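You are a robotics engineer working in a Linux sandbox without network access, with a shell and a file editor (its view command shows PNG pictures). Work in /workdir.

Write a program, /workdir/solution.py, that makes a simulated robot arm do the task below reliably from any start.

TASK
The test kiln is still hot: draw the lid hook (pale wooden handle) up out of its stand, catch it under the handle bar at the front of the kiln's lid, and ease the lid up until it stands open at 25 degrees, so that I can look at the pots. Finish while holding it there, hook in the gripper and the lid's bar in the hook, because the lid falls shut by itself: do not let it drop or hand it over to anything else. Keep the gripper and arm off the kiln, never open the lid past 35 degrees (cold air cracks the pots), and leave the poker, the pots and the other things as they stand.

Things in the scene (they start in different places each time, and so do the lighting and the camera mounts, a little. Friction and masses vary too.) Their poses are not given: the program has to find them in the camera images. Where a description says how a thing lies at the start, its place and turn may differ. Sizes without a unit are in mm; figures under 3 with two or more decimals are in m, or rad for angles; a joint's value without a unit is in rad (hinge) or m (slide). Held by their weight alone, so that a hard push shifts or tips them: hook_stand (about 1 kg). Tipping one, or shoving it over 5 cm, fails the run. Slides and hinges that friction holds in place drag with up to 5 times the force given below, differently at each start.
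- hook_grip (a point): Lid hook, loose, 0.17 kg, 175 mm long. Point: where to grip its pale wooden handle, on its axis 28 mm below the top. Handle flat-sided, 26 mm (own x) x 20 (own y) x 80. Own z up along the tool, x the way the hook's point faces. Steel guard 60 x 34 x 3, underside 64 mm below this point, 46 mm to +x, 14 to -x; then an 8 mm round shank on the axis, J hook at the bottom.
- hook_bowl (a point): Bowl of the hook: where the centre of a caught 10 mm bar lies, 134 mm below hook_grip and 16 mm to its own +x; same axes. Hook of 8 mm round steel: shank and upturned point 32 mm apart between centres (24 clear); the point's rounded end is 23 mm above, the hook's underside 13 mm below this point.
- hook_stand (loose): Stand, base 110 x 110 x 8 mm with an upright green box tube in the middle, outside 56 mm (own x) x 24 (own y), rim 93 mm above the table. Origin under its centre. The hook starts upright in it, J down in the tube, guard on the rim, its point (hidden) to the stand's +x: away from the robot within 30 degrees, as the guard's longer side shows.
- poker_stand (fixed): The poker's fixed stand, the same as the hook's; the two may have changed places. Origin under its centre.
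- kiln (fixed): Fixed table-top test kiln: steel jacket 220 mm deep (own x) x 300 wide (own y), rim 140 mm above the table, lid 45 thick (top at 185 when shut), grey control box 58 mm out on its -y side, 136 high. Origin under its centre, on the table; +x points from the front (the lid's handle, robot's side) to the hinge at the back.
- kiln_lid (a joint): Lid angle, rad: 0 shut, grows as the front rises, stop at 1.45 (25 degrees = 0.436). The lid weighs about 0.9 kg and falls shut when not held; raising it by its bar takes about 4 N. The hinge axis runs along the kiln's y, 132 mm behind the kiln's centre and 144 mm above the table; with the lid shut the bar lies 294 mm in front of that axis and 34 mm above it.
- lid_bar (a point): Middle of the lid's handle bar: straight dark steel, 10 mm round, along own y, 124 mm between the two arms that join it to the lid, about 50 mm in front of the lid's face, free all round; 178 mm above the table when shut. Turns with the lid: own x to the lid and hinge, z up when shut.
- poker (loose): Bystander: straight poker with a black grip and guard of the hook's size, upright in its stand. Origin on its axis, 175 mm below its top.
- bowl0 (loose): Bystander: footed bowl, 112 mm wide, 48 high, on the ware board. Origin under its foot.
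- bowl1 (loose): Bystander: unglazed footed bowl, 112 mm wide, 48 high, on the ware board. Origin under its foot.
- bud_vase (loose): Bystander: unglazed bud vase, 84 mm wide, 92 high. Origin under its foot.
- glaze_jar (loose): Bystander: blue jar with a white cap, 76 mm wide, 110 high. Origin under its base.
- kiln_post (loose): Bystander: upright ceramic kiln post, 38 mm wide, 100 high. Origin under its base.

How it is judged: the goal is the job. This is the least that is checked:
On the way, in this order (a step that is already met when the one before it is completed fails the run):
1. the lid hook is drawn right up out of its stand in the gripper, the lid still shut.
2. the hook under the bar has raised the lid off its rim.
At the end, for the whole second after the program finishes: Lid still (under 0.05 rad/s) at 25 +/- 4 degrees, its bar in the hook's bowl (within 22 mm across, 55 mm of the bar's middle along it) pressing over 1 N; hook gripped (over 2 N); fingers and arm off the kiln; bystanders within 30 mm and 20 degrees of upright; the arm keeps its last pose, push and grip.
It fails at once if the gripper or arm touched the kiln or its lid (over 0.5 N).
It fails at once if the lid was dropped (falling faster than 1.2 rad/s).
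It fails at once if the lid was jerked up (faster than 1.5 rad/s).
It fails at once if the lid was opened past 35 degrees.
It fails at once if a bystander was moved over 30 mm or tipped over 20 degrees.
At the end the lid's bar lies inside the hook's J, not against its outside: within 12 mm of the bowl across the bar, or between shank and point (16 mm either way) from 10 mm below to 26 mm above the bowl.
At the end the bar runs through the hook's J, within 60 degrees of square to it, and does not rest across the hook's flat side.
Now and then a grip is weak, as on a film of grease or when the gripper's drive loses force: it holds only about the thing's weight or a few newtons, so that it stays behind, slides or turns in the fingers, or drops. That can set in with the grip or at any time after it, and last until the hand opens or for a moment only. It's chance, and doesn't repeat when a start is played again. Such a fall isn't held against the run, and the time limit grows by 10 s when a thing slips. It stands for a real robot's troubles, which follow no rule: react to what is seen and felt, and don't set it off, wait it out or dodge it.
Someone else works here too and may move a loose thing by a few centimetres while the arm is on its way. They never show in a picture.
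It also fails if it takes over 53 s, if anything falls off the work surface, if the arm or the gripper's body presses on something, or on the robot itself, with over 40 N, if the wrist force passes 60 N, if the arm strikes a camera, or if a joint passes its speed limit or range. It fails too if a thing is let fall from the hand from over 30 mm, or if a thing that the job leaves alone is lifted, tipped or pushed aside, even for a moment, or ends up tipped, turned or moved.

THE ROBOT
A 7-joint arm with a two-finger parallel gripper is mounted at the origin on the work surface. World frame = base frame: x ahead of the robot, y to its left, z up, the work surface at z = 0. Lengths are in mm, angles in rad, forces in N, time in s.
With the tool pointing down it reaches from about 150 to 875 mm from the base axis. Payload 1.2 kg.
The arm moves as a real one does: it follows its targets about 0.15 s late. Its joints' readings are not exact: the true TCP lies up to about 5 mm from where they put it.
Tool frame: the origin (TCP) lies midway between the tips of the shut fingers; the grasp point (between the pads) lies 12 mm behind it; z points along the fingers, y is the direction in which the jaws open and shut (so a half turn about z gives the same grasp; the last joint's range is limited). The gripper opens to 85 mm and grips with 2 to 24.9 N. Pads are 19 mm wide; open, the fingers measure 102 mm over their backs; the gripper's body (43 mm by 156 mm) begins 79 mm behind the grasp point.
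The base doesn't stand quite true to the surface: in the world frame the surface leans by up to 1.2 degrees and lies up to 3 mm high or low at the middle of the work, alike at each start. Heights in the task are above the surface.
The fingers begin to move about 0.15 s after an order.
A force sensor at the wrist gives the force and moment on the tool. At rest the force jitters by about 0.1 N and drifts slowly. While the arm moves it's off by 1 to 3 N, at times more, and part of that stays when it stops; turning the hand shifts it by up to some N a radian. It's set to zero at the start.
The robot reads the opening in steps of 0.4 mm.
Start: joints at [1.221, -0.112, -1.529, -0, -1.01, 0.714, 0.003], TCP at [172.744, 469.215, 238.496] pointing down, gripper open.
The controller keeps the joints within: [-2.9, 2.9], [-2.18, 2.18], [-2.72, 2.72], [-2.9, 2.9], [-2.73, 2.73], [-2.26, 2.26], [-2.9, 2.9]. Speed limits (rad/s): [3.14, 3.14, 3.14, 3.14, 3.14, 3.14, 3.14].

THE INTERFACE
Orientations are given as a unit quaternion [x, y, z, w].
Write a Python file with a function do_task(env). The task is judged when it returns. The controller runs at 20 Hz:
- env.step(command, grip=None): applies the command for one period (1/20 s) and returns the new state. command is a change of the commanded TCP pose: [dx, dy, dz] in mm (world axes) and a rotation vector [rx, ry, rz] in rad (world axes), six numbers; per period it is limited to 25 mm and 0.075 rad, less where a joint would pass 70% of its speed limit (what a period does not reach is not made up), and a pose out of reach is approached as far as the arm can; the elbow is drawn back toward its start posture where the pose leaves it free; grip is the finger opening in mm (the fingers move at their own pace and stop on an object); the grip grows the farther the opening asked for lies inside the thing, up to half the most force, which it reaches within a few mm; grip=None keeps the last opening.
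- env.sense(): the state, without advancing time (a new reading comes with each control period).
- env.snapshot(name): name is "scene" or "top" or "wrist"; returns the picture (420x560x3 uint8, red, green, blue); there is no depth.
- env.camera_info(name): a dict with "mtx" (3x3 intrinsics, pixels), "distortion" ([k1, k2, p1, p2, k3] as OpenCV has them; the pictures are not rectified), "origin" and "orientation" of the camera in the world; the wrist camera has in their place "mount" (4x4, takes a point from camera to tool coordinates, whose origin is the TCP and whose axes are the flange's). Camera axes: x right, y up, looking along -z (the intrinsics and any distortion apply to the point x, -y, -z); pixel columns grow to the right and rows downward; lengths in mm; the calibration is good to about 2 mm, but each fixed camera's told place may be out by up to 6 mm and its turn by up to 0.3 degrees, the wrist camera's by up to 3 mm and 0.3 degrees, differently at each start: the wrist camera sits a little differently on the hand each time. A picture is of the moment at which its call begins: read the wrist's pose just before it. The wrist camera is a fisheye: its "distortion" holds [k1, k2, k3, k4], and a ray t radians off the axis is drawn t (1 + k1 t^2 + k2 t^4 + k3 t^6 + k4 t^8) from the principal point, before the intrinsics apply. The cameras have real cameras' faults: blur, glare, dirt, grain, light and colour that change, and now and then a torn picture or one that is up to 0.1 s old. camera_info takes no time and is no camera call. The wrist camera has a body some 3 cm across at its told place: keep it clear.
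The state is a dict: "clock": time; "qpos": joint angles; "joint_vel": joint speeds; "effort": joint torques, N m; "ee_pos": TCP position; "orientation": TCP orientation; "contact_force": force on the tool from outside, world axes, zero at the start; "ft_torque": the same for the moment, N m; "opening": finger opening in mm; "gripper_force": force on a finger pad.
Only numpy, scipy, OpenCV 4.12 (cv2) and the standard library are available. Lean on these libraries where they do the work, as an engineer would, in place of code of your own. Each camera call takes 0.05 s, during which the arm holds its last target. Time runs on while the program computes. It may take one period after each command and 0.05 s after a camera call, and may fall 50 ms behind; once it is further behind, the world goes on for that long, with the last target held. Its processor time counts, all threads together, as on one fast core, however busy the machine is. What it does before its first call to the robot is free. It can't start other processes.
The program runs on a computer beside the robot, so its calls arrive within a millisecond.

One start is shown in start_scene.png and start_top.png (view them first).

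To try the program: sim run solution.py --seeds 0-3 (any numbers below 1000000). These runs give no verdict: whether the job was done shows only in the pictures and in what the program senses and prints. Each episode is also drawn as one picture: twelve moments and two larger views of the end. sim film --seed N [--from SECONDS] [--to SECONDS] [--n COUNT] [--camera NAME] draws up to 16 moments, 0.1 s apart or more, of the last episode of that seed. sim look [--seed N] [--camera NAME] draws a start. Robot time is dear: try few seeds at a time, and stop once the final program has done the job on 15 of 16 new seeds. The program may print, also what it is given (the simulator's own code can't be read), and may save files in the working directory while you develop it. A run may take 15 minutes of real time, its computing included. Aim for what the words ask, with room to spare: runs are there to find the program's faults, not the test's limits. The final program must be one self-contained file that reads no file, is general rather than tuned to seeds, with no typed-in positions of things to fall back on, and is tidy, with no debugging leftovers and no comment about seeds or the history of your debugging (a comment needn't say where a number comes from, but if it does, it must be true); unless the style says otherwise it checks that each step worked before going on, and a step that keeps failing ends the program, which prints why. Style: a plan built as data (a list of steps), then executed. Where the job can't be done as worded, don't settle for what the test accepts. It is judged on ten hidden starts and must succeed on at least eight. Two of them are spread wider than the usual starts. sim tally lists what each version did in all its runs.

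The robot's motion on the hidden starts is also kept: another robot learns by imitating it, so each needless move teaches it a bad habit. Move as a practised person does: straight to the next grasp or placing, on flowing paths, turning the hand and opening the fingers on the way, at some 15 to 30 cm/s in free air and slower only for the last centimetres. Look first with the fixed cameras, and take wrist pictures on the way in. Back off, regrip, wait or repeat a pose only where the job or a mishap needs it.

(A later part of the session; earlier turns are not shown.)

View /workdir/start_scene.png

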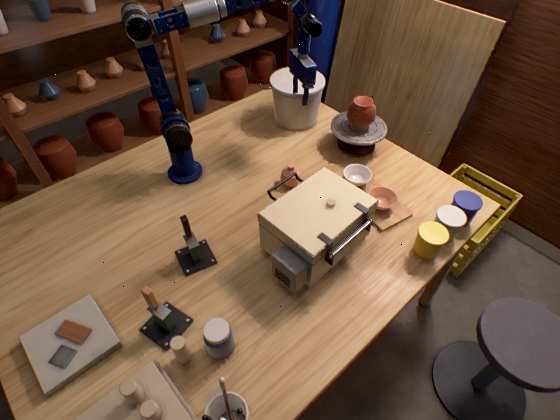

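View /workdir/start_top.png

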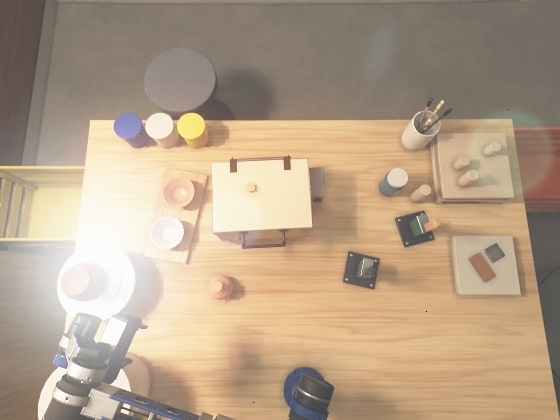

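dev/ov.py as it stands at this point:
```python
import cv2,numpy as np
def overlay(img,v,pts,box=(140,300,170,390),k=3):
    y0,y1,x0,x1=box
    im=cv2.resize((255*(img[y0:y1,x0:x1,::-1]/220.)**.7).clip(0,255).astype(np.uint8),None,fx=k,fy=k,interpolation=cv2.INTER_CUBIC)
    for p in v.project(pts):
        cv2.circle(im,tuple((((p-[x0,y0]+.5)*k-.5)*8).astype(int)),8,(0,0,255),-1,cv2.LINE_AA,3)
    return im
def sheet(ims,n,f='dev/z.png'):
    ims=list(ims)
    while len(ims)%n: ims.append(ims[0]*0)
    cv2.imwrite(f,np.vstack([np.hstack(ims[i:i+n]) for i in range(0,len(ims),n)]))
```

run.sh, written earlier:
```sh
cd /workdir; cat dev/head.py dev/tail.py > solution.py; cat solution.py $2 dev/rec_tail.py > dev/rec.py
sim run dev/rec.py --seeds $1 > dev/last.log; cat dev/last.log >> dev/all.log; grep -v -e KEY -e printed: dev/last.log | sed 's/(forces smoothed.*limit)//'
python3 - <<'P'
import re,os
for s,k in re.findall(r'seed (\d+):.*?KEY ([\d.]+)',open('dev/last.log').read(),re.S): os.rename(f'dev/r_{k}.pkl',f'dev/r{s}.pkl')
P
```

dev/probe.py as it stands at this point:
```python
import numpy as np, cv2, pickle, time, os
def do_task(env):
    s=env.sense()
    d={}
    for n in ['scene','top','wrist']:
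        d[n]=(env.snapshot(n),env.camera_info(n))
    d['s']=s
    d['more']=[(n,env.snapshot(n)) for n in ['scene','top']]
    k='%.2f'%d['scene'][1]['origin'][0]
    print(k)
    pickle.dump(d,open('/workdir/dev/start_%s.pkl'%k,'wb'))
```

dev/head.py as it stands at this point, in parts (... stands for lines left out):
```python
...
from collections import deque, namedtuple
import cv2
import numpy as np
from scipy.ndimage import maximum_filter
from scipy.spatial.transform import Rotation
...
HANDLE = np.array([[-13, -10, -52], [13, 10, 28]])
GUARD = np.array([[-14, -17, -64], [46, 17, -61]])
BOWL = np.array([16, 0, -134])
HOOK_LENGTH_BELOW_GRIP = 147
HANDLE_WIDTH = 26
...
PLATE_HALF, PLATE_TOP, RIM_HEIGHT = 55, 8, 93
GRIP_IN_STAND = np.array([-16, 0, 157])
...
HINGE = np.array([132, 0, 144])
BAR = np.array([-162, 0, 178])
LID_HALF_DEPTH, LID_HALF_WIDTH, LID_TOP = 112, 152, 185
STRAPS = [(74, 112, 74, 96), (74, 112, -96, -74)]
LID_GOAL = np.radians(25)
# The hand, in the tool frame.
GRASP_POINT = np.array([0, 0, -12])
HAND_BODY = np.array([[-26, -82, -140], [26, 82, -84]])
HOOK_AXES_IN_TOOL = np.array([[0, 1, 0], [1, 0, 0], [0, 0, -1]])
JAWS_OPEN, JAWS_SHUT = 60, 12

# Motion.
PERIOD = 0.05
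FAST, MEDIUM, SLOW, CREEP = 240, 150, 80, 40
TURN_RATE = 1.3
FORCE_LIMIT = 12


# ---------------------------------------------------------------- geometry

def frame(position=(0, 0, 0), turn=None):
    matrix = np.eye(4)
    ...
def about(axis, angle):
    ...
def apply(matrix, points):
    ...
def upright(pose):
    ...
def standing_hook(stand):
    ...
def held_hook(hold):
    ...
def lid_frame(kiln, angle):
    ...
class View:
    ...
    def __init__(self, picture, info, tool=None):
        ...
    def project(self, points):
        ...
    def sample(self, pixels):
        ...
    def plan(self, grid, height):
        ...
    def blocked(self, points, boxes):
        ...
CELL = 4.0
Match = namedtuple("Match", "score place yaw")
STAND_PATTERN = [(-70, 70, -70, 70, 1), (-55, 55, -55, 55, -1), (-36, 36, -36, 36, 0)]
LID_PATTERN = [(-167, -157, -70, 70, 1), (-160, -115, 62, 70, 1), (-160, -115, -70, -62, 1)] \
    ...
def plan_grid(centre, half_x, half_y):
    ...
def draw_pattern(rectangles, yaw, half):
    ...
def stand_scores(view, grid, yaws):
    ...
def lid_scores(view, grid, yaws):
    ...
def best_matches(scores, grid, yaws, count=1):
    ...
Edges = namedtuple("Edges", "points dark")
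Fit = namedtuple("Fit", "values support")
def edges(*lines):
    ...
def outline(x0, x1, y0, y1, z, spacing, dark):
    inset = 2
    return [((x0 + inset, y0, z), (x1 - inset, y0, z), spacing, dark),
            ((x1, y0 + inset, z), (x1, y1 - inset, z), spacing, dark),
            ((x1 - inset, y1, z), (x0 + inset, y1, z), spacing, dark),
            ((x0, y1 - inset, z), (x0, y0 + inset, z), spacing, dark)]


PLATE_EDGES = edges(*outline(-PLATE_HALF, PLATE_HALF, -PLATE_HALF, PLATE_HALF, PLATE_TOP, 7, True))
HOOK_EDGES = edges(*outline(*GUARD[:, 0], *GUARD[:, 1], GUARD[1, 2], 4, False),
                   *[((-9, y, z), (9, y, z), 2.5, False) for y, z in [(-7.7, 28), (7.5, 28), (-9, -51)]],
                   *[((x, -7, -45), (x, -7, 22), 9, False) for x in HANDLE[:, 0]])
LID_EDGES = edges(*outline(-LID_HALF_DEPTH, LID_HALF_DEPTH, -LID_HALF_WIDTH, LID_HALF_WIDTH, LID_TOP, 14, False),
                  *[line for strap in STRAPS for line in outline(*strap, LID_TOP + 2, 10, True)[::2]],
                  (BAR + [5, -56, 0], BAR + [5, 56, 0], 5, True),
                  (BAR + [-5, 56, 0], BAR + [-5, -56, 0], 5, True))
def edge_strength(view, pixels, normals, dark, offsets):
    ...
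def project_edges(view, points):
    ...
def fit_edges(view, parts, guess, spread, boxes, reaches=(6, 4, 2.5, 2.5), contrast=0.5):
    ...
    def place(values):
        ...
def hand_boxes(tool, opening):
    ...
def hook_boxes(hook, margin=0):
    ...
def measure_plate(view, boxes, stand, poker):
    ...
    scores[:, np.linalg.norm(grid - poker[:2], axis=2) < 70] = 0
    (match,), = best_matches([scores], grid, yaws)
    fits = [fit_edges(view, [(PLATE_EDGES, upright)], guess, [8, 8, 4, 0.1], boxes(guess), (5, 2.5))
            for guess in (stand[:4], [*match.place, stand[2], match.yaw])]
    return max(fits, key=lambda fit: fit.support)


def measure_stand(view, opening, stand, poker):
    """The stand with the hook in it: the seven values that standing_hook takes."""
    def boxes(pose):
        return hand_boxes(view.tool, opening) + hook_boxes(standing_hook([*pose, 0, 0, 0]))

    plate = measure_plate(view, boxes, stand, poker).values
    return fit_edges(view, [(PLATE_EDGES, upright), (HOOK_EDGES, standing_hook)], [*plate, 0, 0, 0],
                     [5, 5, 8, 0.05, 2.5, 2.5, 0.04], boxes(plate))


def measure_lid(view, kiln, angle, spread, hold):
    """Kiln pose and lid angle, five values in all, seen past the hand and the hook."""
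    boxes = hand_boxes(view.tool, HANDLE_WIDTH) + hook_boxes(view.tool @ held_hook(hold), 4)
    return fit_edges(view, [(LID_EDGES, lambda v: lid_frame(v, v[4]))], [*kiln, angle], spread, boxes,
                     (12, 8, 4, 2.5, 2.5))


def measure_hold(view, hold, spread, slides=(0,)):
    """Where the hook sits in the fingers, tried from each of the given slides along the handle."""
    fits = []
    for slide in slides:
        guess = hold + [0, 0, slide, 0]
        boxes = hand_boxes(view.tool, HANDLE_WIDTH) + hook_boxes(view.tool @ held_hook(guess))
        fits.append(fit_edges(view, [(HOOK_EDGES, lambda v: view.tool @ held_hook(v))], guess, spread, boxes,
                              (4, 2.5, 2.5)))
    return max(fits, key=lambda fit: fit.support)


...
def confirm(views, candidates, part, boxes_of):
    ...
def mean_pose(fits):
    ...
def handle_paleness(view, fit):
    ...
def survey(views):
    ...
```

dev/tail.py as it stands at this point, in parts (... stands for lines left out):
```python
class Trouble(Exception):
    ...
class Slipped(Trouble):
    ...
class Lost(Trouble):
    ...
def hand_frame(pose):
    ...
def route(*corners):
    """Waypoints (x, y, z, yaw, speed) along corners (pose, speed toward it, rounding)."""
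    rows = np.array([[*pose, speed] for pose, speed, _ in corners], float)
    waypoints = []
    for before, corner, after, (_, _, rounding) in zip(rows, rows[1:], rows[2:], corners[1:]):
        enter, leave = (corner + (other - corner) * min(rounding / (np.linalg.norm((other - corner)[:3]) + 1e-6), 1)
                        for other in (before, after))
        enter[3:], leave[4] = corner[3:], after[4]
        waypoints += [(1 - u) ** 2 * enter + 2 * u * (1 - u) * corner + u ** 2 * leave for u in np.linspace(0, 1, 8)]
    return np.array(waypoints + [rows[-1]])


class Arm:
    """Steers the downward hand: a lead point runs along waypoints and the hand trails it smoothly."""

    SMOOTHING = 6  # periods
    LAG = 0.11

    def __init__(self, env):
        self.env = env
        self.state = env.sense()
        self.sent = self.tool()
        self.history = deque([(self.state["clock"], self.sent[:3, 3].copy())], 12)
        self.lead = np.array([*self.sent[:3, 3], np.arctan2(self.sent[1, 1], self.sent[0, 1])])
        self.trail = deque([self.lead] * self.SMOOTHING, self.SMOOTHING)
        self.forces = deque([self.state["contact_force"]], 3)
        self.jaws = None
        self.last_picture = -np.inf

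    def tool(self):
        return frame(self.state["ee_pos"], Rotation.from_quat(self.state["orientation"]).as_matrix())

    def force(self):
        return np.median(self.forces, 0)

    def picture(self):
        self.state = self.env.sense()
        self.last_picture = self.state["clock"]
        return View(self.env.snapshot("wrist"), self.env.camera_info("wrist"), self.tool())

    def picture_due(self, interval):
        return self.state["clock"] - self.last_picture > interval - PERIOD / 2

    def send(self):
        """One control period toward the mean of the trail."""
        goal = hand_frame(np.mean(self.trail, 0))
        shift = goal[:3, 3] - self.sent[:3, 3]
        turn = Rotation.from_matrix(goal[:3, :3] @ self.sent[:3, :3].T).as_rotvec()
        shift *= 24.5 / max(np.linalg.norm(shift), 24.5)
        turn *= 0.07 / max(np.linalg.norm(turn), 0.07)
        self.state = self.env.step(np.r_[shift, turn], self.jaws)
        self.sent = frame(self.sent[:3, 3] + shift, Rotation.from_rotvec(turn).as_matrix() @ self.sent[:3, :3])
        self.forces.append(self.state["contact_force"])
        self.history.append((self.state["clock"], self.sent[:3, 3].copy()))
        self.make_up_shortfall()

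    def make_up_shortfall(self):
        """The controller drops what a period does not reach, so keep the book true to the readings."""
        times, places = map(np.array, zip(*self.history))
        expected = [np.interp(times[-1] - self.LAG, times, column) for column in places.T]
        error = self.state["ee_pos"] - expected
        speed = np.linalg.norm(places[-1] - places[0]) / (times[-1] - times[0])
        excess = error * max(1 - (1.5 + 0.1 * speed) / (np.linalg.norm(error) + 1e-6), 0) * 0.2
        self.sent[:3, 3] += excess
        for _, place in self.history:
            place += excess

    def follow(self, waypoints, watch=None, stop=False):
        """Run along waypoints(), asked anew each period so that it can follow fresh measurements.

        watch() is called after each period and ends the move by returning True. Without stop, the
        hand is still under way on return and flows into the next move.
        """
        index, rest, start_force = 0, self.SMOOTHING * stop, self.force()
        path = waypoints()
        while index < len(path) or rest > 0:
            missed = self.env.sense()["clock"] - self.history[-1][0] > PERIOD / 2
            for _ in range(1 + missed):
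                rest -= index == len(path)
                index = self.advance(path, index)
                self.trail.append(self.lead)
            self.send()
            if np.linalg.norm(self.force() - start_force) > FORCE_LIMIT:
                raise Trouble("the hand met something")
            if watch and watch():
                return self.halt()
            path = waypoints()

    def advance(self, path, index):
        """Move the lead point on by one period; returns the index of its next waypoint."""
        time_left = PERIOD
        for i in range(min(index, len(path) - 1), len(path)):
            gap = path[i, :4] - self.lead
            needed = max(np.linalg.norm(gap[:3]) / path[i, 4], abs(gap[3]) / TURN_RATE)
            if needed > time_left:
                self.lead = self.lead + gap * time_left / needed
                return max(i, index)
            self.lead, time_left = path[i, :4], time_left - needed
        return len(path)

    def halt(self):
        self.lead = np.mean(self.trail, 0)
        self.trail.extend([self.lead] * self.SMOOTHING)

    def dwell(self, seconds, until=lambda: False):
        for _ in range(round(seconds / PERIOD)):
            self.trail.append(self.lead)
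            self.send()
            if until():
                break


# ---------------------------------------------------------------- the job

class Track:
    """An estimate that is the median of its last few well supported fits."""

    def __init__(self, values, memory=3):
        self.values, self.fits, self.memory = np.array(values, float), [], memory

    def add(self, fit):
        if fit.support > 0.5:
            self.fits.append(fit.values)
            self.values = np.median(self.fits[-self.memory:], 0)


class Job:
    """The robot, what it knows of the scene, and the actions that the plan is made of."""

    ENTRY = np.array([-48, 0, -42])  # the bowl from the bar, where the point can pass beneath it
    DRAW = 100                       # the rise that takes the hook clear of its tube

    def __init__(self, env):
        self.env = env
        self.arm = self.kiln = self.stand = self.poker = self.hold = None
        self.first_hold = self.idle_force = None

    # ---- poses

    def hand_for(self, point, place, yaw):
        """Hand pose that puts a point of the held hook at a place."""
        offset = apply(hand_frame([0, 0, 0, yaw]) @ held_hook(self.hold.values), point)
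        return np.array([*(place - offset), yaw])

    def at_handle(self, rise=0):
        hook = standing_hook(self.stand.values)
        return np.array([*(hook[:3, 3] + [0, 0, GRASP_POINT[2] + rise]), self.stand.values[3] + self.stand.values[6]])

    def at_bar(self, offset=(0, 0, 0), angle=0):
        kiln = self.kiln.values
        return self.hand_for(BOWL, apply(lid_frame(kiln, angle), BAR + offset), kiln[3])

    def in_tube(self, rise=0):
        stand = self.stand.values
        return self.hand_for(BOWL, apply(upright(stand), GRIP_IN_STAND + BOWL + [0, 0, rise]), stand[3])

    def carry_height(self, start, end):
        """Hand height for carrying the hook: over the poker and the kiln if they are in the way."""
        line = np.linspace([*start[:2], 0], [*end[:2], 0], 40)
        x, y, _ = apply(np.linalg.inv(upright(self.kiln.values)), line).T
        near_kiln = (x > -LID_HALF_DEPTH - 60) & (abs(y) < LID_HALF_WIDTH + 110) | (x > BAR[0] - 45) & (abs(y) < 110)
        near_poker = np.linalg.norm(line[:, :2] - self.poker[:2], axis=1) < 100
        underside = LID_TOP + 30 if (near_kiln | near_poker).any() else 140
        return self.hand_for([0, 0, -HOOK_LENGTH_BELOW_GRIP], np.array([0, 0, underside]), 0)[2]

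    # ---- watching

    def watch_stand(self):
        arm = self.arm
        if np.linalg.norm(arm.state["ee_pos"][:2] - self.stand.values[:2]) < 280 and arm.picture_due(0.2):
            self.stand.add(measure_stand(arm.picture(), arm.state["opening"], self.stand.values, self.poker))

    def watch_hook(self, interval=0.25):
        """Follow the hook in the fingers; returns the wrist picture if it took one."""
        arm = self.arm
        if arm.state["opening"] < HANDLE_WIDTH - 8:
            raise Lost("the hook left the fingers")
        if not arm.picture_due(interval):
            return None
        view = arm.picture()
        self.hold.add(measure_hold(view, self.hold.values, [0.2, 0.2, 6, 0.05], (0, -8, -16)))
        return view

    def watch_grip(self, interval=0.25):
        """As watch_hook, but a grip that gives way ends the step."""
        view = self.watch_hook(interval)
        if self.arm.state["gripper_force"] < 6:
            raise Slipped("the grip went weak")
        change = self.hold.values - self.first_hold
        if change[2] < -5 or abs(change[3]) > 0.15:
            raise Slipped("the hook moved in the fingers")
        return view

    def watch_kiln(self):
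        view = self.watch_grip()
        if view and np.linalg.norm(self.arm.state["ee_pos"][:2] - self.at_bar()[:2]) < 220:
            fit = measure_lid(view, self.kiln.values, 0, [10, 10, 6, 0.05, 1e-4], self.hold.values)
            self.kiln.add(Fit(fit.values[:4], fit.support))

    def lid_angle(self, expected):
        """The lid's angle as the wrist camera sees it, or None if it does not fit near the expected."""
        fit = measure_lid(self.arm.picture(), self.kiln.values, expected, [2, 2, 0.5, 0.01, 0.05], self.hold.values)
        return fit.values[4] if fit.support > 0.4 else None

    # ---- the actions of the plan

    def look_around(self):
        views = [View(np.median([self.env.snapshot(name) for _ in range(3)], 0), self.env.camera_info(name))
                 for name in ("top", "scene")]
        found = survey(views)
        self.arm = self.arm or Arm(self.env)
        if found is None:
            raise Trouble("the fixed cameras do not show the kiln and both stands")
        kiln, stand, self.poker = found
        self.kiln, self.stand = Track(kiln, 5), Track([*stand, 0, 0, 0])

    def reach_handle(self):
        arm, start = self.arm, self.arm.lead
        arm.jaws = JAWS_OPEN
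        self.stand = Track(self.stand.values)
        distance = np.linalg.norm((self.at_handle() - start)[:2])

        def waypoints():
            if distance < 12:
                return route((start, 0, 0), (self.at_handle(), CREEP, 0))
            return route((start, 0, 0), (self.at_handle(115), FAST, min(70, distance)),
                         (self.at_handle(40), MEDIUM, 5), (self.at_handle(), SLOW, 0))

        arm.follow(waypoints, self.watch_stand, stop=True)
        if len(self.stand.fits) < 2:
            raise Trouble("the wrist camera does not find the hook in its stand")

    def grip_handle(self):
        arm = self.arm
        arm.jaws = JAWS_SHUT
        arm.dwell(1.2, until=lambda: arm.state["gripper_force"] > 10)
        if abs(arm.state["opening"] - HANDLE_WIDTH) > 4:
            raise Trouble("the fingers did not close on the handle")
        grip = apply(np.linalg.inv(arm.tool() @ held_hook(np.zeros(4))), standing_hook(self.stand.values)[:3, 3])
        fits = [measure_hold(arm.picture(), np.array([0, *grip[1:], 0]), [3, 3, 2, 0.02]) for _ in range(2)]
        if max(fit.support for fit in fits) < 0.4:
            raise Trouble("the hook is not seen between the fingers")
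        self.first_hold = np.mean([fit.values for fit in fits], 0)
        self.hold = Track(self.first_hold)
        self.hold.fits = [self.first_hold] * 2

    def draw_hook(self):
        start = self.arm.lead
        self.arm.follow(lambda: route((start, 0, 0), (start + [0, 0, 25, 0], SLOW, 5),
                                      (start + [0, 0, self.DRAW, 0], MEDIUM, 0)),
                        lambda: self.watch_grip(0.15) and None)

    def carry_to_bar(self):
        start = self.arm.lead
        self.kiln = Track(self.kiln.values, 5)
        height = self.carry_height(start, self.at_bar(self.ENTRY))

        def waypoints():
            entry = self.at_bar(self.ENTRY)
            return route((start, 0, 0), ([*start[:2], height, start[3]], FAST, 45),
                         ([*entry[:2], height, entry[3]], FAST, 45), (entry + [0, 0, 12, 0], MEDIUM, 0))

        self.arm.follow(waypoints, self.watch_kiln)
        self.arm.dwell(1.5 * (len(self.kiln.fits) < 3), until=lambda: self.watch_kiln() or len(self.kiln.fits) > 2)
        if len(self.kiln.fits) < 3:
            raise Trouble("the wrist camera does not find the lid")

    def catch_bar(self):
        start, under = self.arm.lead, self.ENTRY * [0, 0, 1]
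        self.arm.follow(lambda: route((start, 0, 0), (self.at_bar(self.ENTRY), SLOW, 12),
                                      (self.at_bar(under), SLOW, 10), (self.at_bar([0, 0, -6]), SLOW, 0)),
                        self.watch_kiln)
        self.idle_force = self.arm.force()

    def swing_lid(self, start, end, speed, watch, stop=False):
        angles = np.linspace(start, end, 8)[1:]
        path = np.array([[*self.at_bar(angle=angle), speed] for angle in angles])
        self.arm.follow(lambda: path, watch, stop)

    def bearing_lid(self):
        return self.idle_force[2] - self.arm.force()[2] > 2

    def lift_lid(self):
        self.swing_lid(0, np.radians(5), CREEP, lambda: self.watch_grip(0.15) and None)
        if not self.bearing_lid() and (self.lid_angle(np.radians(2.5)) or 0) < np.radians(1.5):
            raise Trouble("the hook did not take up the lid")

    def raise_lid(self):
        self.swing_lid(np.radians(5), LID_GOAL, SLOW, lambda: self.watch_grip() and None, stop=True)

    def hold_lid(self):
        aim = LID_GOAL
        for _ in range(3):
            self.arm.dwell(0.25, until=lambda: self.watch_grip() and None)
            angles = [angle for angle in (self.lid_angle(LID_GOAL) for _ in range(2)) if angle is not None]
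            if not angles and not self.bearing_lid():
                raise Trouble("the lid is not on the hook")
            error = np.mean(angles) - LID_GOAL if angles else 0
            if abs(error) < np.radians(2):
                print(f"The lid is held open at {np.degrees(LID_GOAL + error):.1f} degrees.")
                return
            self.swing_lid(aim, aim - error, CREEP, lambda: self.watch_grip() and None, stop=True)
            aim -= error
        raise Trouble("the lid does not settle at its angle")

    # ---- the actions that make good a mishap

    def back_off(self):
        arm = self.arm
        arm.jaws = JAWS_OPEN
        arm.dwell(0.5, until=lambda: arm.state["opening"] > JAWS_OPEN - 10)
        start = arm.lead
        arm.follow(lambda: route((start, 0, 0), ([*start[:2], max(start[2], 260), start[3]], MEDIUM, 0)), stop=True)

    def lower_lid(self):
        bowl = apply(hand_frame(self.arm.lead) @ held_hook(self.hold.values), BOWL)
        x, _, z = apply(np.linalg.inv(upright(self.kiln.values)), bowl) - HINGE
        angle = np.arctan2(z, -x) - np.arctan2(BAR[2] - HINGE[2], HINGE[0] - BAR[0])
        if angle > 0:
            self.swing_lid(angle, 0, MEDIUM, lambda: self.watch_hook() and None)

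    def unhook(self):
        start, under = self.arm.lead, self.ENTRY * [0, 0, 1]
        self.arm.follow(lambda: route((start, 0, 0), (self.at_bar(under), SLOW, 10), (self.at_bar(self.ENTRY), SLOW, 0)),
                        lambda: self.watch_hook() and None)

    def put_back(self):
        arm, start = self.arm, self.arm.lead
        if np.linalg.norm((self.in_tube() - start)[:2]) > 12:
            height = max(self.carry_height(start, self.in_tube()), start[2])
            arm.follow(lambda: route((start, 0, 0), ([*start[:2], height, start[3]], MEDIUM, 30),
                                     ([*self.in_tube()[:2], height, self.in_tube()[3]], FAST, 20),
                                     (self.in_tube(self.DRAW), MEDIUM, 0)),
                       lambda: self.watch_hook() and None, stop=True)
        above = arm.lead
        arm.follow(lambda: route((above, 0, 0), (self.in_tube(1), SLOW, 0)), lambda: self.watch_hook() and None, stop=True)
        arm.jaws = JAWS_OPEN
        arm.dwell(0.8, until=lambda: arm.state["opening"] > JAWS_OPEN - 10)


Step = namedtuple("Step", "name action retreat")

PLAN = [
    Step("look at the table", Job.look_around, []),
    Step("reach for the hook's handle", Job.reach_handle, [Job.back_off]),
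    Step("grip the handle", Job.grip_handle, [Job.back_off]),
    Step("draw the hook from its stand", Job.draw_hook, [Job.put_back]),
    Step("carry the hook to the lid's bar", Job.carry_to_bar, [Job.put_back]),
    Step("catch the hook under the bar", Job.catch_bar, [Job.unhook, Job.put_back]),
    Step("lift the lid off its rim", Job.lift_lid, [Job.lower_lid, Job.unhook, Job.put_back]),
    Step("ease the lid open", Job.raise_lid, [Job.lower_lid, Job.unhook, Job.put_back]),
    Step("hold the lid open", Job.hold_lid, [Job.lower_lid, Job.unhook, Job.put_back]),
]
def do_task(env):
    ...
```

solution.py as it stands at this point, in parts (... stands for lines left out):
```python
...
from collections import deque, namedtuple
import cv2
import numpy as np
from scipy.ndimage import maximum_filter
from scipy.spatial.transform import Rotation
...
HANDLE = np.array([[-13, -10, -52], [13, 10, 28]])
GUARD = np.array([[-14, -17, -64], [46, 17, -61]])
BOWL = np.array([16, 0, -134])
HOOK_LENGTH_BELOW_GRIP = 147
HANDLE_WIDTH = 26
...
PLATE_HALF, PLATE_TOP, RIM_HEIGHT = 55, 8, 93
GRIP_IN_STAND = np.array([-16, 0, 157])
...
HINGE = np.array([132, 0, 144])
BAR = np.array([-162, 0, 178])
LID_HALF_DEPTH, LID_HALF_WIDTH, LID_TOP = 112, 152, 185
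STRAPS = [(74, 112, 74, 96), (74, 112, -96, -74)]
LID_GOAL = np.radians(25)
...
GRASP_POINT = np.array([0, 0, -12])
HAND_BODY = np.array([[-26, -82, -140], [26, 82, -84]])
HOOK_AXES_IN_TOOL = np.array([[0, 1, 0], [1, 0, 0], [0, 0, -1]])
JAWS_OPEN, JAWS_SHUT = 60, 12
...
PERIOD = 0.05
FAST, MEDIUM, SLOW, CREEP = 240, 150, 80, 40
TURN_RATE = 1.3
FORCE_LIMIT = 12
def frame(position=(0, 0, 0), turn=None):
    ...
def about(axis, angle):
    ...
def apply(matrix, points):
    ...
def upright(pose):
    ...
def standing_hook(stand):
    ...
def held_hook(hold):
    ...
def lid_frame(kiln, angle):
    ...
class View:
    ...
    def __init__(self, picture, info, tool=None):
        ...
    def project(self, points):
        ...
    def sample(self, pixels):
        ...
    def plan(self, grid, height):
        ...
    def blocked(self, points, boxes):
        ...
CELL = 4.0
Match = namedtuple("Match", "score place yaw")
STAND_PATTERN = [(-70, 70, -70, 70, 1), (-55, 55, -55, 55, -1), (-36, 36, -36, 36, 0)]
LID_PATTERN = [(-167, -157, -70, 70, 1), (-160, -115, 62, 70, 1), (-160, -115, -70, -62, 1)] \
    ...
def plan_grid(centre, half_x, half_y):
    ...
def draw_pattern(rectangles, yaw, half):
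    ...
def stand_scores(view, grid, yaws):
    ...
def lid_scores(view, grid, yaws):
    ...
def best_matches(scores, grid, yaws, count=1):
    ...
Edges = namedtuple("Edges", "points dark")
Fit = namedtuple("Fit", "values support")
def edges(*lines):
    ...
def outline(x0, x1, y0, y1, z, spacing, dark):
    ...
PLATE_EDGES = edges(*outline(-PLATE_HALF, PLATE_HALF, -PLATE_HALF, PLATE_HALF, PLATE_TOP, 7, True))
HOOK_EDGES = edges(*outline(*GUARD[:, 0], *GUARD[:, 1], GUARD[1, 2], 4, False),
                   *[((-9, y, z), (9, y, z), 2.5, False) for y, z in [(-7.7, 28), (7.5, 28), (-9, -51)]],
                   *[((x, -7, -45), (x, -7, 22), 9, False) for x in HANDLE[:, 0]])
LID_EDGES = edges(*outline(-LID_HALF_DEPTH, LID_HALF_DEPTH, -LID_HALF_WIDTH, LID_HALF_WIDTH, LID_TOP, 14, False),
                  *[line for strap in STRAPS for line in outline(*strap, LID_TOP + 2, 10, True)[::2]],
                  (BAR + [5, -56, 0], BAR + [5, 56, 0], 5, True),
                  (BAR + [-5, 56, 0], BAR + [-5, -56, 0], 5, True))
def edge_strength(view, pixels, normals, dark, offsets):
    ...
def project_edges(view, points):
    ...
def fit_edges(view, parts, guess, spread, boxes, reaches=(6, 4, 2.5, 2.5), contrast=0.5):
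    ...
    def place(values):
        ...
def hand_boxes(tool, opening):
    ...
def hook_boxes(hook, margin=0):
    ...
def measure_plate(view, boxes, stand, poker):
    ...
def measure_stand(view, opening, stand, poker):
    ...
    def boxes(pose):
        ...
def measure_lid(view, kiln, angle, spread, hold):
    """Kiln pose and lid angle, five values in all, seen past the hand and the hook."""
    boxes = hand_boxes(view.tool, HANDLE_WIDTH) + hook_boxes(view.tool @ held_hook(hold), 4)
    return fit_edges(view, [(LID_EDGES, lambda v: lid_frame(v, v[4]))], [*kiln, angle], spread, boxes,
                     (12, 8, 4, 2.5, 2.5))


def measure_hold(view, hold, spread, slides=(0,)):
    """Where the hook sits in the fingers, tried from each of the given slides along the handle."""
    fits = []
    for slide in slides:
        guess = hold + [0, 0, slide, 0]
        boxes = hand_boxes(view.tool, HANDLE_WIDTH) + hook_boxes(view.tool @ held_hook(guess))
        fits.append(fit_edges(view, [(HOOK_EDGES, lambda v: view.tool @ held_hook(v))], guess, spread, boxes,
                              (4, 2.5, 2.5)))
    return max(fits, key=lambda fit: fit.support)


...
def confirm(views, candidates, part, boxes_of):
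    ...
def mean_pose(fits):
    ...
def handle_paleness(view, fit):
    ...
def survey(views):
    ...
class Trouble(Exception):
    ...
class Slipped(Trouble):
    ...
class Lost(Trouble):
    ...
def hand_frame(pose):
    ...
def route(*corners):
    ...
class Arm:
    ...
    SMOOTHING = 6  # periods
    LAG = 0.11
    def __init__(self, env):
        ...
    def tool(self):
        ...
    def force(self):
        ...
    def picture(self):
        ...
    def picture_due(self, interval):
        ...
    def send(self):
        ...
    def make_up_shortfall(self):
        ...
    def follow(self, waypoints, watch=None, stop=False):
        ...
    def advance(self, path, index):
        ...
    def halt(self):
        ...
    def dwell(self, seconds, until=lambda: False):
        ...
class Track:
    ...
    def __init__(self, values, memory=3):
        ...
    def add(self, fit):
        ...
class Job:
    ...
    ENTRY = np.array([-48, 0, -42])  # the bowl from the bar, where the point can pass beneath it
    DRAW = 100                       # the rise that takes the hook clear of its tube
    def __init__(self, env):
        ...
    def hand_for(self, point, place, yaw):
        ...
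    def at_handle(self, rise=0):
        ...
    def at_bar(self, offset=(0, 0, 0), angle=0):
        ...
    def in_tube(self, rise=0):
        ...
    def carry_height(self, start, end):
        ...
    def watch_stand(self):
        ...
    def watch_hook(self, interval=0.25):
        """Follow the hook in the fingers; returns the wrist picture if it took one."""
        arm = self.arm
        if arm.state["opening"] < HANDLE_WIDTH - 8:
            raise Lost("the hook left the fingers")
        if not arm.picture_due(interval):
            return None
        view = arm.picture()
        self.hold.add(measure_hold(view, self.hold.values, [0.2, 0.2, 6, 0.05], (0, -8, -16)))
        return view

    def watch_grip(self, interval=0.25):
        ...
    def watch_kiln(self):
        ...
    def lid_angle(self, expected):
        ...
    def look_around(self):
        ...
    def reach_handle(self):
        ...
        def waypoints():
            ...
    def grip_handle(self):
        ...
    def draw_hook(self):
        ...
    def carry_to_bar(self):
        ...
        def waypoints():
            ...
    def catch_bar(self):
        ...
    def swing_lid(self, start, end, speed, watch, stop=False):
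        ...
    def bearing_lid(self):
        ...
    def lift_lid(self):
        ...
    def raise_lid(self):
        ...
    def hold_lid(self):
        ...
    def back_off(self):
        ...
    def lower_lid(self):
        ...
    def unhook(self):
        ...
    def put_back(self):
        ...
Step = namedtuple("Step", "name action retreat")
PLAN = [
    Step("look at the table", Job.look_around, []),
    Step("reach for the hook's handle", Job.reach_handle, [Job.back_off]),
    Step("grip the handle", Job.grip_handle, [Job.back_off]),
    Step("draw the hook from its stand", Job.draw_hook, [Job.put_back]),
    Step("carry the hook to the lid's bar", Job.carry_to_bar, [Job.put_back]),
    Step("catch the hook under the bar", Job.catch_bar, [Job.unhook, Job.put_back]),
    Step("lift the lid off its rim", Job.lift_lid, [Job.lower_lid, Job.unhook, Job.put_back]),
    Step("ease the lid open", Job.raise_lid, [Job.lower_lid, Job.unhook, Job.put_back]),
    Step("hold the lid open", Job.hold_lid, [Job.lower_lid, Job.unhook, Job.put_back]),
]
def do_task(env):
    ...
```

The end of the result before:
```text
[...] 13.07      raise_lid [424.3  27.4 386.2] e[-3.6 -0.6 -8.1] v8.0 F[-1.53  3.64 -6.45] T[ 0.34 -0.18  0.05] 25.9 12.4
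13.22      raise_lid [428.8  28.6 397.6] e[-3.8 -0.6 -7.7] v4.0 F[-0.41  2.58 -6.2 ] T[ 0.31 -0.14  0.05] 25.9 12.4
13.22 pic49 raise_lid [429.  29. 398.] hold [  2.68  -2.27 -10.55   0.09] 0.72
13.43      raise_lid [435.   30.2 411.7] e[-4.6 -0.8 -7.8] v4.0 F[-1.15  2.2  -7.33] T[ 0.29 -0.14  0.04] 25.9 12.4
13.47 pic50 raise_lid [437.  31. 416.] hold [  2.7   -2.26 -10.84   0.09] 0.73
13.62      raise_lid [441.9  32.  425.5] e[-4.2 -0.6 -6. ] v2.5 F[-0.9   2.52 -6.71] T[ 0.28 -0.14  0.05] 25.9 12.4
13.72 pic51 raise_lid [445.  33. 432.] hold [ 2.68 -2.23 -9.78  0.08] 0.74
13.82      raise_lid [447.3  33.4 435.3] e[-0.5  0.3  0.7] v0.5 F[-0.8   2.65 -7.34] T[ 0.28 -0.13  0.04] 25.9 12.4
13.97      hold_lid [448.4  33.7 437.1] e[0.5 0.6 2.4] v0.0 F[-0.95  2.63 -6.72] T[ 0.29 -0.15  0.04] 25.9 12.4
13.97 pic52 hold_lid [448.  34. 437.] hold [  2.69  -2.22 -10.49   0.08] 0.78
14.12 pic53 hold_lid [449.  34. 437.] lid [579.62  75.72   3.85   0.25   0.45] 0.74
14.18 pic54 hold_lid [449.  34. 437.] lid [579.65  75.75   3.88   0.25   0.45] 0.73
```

```bash
cd /workdir; cat > dev/hv.py <<'E'
import sys,pickle; sys.path.insert(0,'/workdir/dev'); sys.path.insert(0,'/workdir')
from solution import *
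from ov import *
ims=[]
for a in sys.argv[1:]:
  sd,ids=a.split(':'); d=pickle.load(open(f'dev/r{sd}.pkl','rb'))
  for i in map(int,ids.split(',')):
    p=d['pics'][i]; s=p['s']; v=View(p['img'],p['info'],frame(s['ee_pos'],Rotation.from_quat(s['orientation']).as_matrix()))
    h=dict(p['fits']).get('measure_hold'); pts=apply(v.tool@held_hook(h[0]),HOOK_EDGES.points[:,0]) if h else np.zeros((1,3))
    im=overlay(p['img'],v,pts,(185,290,240,345),4); cv2.putText(im,f'{sd}:{i} {h and h[0].round(2)}',(3,15),0,.5,(0,255,0)); ims.append(im)
sheet(ims,4)
E
python3 dev/hv.py 1:17,25,28,29,33,37,38,52 0:17,28,34,52 2:20,36 3:20,36
```

View /workdir/dev/z.png

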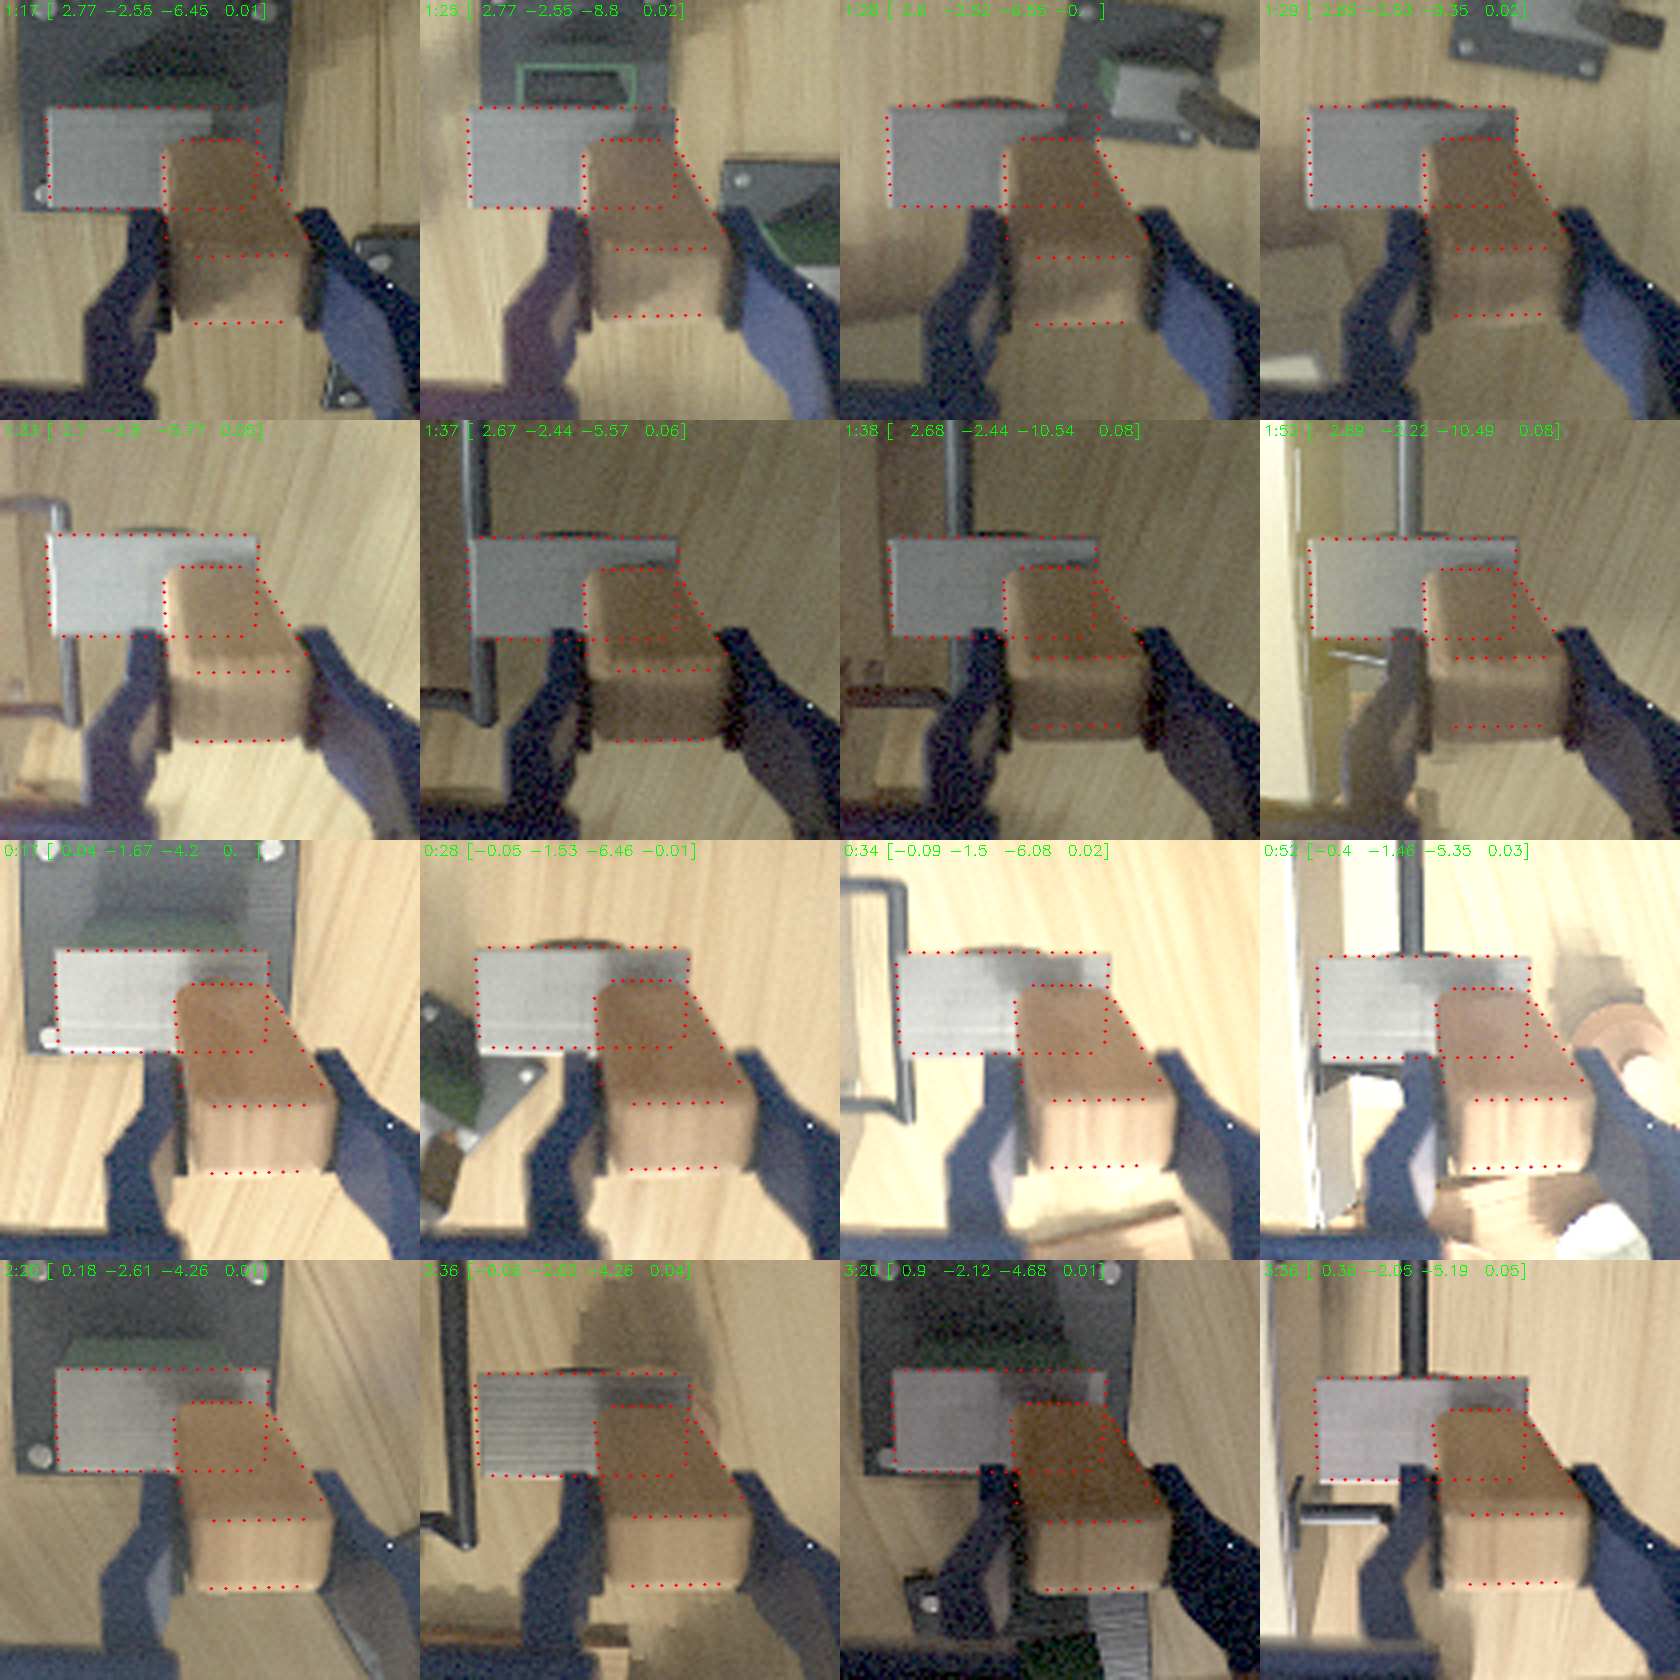

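```bash
cd /workdir; python3 - <<'E'
s=open('dev/head.py').read()
s=s.replace("[(-7.7, 28), (7.5, 28), (-9, -51)]","[(7.5, 28), (-7.5, 28), (-10, 25.5), (-9, -51)]")
s=s.replace('''                              (4, 2.5, 2.5)))
    return max(fits, key=lambda fit: fit.support)''','''                              (3, 2, 2)))
    return max(fits, key=lambda fit: fit.support - 0.08 * (abs(fit.values[2] - hold[2]) > 3))''')
s=s.replace("FORCE_LIMIT = 12","FORCE_LIMIT = 15").replace("PERIOD = 0.05\n","START_TCP = np.array([172.744, 469.215, 238.496])\nPERIOD = 0.05\n")
open('dev/head.py','w').write(s)
s=open('dev/tail.py').read()
s=s.replace('''        self.sent = self.tool()
        self.history = deque([(self.state["clock"], self.sent[:3, 3].copy())], 12)
        self.lead = np.array([*self.sent[:3, 3], np.arctan2(self.sent[1, 1], self.sent[0, 1])])
''','''        jaw_axis = self.tool()[:3, 1]
        self.lead = np.array([*START_TCP, np.arctan2(jaw_axis[1], jaw_axis[0])])
        self.sent, self.stride = hand_frame(self.lead), 0
        self.history = deque([(self.state["clock"], self.sent[:3, 3].copy())], 12)
''')
s=s.replace('''        shift *= 24.5 / max(np.linalg.norm(shift), 24.5)
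''','''        self.stride = min(np.linalg.norm(shift), self.stride + 2.5, 18)
        shift *= self.stride / (np.linalg.norm(shift) + 1e-9)
''')
s=s.replace('''        view = self.watch_grip()
        if view and np.linalg.norm(self.arm.state["ee_pos"][:2] - self.at_bar()[:2]) < 220:
''','''        near = np.linalg.norm(self.arm.state["ee_pos"][:2] - self.at_bar()[:2]) < 190
        view = self.watch_grip(0.25 if near else 0.5)
        if view and near:
''')
s=s.replace("change[2] < -5","change[2] < -6").replace("< 280 and arm.picture_due(0.2)","< 240 and arm.picture_due(0.25)")
open('dev/tail.py','w').write(s)
E
cat > dev/sum.py <<'E'
import pickle,sys,numpy as np
np.set_printoptions(precision=2,suppress=True,linewidth=220)
for sd in sys.argv[1:]:
    d=pickle.load(open(f'dev/r{sd}.pkl','rb'))
    F=lambda n:[f for p in d['pics'] for m,f in p['fits'] if m==n and f]
    S,H,L=F('measure_stand'),F('measure_hold'),F('measure_lid')
    g=lambda A:(np.array([a[0] for a in A]),np.array([a[1] for a in A]))
    (S,s),(H,h),(L,l)=g(S),g(H),g(L)
    e=[(x[0]['ee_pos']-x[4][:3]) for x in d['log'] if x[3]=='grip_handle']
    print(sd,'stand n%d sup %.2f/%.2f range'%(len(s),s.min(),np.median(s)),np.ptp(S[:,:3],axis=0).round(),'hold sup %.2f/%.2f dz %.1f [%.1f %.1f] roll %.2f'%(h.min(),np.median(h),H[0,2],H[:,2].min()-H[0,2],H[:,2].max()-H[0,2],abs(H[:,3]).max()),'lid sup %.2f'%l.min(),np.ptp(L[:,:3],axis=0).round(),'e',e[3].round(1))
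E
bash dev/run.sh 4-15 | grep -v drawn; python3 dev/sum.py $(seq 4 15)
```

```text
seed 4: ran (16.25 s, 0.45 s of it while the program computed)
  peaks : {'wrist_N': 6.25, 'joint_speed': 0.29}
    The lid is held open at 25.7 degrees.
    reach_handle@0.8 grip_handle@5.8 draw_hook@6.3 carry_to_bar@7.2 catch_bar@10.8 lift_lid@12.0 raise_lid@12.8 hold_lid@14.4
    end t=14.8 F [ 2.5  0.8 -5.9] grip 25.9 12.4 hold [ 0.14  0.28  0.02 -0.02] first [ 0.12  0.38  0.26 -0.  ]
seed 5: ran (14.74 s, 0.59 s of it while the program computed)
  peaks : {'wrist_N': 7.93, 'joint_speed': 0.27}
    The lid is held open at 25.8 degrees.
    reach_handle@0.8 grip_handle@5.2 draw_hook@5.7 carry_to_bar@6.6 catch_bar@9.3 lift_lid@10.4 raise_lid@11.2 hold_lid@12.8
    end t=13.2 F [ 2.5 -2.9 -7.5] grip 25.9 12.5 hold [-0.49 -0.09 -0.89 -0.02] first [-0.31  0.11 -0.45  0.  ]
seed 6: ran (13.58 s, 0.48 s of it while the program computed)
  peaks : {'wrist_N': 6.84, 'joint_speed': 0.29}
    The lid is held open at 25.2 degrees.
    reach_handle@0.8 grip_handle@4.6 draw_hook@5.2 carry_to_bar@6.1 catch_bar@8.1 lift_lid@9.3 raise_lid@10.1 hold_lid@11.7
    end t=12.1 F [ 0.3 -2.5 -6.6] grip 25.9 12.4 hold [-0.61 -0.16 -1.57 -0.  ] first [-0.22 -0.16 -1.56  0.  ]
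seed 7: ran (14.51 s, 0.56 s of it while the program computed)
  peaks : {'wrist_N': 6.53, 'joint_speed': 0.43}
    The lid is held open at 24.9 degrees.
    reach_handle@0.8 grip_handle@5.1 draw_hook@5.6 carry_to_bar@6.5 catch_bar@9.1 lift_lid@10.2 raise_lid@11.0 hold_lid@12.6
    end t=13.0 F [-0.5 -0.7 -6.2] grip 25.9 12.4 hold [0.76 0.31 0.17 0.  ] first [ 1.34  0.25  0.51 -0.  ]
seed 8: ran (12.74 s, 0.54 s of it while the program computed)
  peaks : {'wrist_N': 6.95, 'joint_speed': 0.29}
    The lid is held open at 25.4 degrees.
    reach_handle@0.8 grip_handle@4.8 draw_hook@5.3 carry_to_bar@6.2 catch_bar@7.3 lift_lid@8.4 raise_lid@9.2 hold_lid@10.8
    end t=11.2 F [ 1.8  3.4 -6.5] grip 25.9 12.4 hold [ 0.87 -0.12  0.2   0.01] first [ 1.69 -0.12  0.2   0.  ]
seed 9: ran (13.99 s, 0.54 s of it while the program computed)
  peaks : {'wrist_N': 6.46, 'joint_speed': 0.35}
    The lid is held open at 25.2 degrees.
    reach_handle@0.8 grip_handle@5.2 draw_hook@5.8 carry_to_bar@6.6 catch_bar@8.5 lift_lid@9.7 raise_lid@10.5 hold_lid@12.1
    end t=12.5 F [-1.4  0.2 -6.1] grip 25.9 12.4 hold [-1.31  0.17 -1.05 -0.01] first [-0.47  0.17 -0.5  -0.  ]
seed 10: ran (16.07 s, 0.57 s of it while the program computed)
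  peaks : {'wrist_N': 7.13, 'joint_speed': 0.28}
    The lid is held open at 25.7 degrees.
    reach_handle@0.8 grip_handle@5.8 draw_hook@6.4 carry_to_bar@7.2 catch_bar@10.7 lift_lid@11.8 raise_lid@12.6 hold_lid@14.2
    end t=14.6 F [ 1.5 -0.2 -6.8] grip 25.9 12.4 hold [ 2.01 -0.32 -4.98 -0.  ] first [ 2.86 -0.41  0.03 -0.  ]
seed 11: ran (20.1 s, 0.4 s of it while the program computed)
  peaks : {'wrist_N': 7.35, 'joint_speed': 0.28}
    6.2 Could not draw the hook from its stand: the hook moved in the fingers.
    6.3 Could not put_back: the hook left the fingers.
    The lid is held open at 25.1 degrees.
    reach_handle@0.6 grip_handle@5.0 draw_hook@5.6 put_back@6.2 back_off@6.3 reach_handle@7.6 grip_handle@10.9 draw_hook@11.4 carry_to_bar@12.3 catch_bar@14.6 lift_lid@15.7 raise_lid@16.5 hold_lid@18.1
    end t=18.5 F [ 0.8  0.3 -6.2] grip 25.9 12.4 hold [-1.01 -0.08  0.93  0.01] first [-0.33 -0.07  0.64  0.  ]
seed 12: ran (14.68 s, 0.48 s of it while the program computed)
  peaks : {'wrist_N': 7.21, 'joint_speed': 0.29}
    The lid is held open at 25.6 degrees.
    reach_handle@0.8 grip_handle@5.2 draw_hook@5.7 carry_to_bar@6.6 catch_bar@9.2 lift_lid@10.4 raise_lid@11.2 hold_lid@12.8
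    end t=13.2 F [ 1.3  0.2 -7. ] grip 25.9 12.4 hold [ 0.54 -0.56 -0.36 -0.01] first [ 0.77 -0.37 -0.38  0.01]
seed 13: ran (15.11 s, 0.56 s of it while the program computed)
  peaks : {'wrist_N': 6.88, 'joint_speed': 0.28}
    The lid is held open at 25.3 degrees.
    reach_handle@0.8 grip_handle@5.6 draw_hook@6.1 carry_to_bar@7.0 catch_bar@9.6 lift_lid@10.8 raise_lid@11.6 hold_lid@13.2
    end t=13.6 F [ 2.4  0.  -6.8] grip 25.9 12.4 hold [-1.74  0.04 -1.16 -0.01] first [-1.08 -0.03 -0.5   0.01]
seed 14: ran (13.77 s, 0.52 s of it while the program computed)
  peaks : {'wrist_N': 6.26, 'joint_speed': 0.3}
    The lid is held open at 25.2 degrees.
    reach_handle@0.8 grip_handle@5.1 draw_hook@5.7 carry_to_bar@6.5 catch_bar@8.4 lift_lid@9.5 raise_lid@10.3 hold_lid@11.9
    end t=12.3 F [ 0.3  0.6 -6. ] grip 25.9 12.4 hold [-0.53 -0.79  0.01  0.  ] first [-0.01 -0.84 -0.08  0.  ]
seed 15: ran (13.19 s, 0.49 s of it while the program computed)
  peaks : {'wrist_N': 7.46, 'joint_speed': 0.44}
    The lid is held open at 26.9 degrees.
    reach_handle@0.8 grip_handle@4.8 draw_hook@5.3 carry_to_bar@6.2 catch_bar@7.6 lift_lid@8.9 raise_lid@9.7 hold_lid@11.3
    end t=11.7 F [ 1.  -0.4 -7. ] grip 25.9 12.5 hold [ 2.92  0.72  2.02 -0.03] first [ 3.42  0.5   0.49 -0.01]
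12 run
4 stand n8 sup 0.75/0.86 range [1. 1. 5.] hold sup 0.48/0.74 dz 0.3 [-0.7 0.2] roll 0.02 lid sup 0.80 [2. 3. 2.] e [0.3 0.  0.2]
5 stand n8 sup 0.71/0.81 range [2. 2. 7.] hold sup 0.66/0.74 dz -0.4 [-0.7 0.0] roll 0.02 lid sup 0.00 [2. 5. 3.] e [ 0.1 -0.1  0.3]
6 stand n8 sup 0.72/0.77 range [ 1. 10.  8.] hold sup 0.50/0.72 dz -1.5 [-1.0 0.1] roll 0.01 lid sup 0.80 [ 8. 13.  6.] e [0.2 0.2 0.3]
7 stand n8 sup 0.73/0.80 range [1. 3. 2.] hold sup 0.60/0.78 dz 0.5 [-1.3 0.1] roll 0.02 lid sup 0.76 [2. 9. 1.] e [ 0.2 -0.2  0.3]
8 stand n8 sup 0.64/0.84 range [3. 2. 4.] hold sup 0.59/0.76 dz 0.3 [-1.0 0.0] roll 0.01 lid sup 0.00 [3. 8. 7.] e [ 0.2 -0.1  0.2]
9 stand n8 sup 0.77/0.79 range [1. 1. 2.] hold sup 0.66/0.74 dz -0.5 [-0.9 0.4] roll 0.02 lid sup 0.51 [ 5.  4. 19.] e [ 0.2 -0.3  0.4]
10 stand n8 sup 0.74/0.85 range [1. 2. 5.] hold sup 0.60/0.76 dz 0.1 [-5.5 0.0] roll 0.01 lid sup 0.80 [1. 3. 1.] e [0.3 0.1 0.4]
11 stand n21 sup 0.77/0.89 range [ 5. 13.  8.] hold sup 0.65/0.89 dz -1.1 [-19.1 2.1] roll 0.02 lid sup 0.85 [2. 3. 3.] e [0.2 0.  0.2]
12 stand n8 sup 0.66/0.83 range [7. 6. 8.] hold sup 0.65/0.75 dz -0.5 [-3.1 0.8] roll 0.01 lid sup 0.54 [ 3. 14. 10.] e [ 0.2 -0.   0.2]
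13 stand n8 sup 0.79/0.87 range [2. 1. 3.] hold sup 0.60/0.80 dz -0.5 [-1.3 0.3] roll 0.02 lid sup 0.65 [3. 3. 6.] e [-0.  -0.2  0.6]
14 stand n8 sup 0.71/0.80 range [2. 3. 3.] hold sup 0.69/0.78 dz -0.2 [-0.3 0.4] roll 0.01 lid sup 0.56 [4. 2. 5.] e [ 0.2 -0.3  0.2]
15 stand n8 sup 0.66/0.75 range [16. 15. 10.] hold sup 0.63/0.71 dz 0.4 [-3.1 3.0] roll 0.05 lid sup 0.54 [14. 18. 18.] e [0.  0.1 0.3]
```

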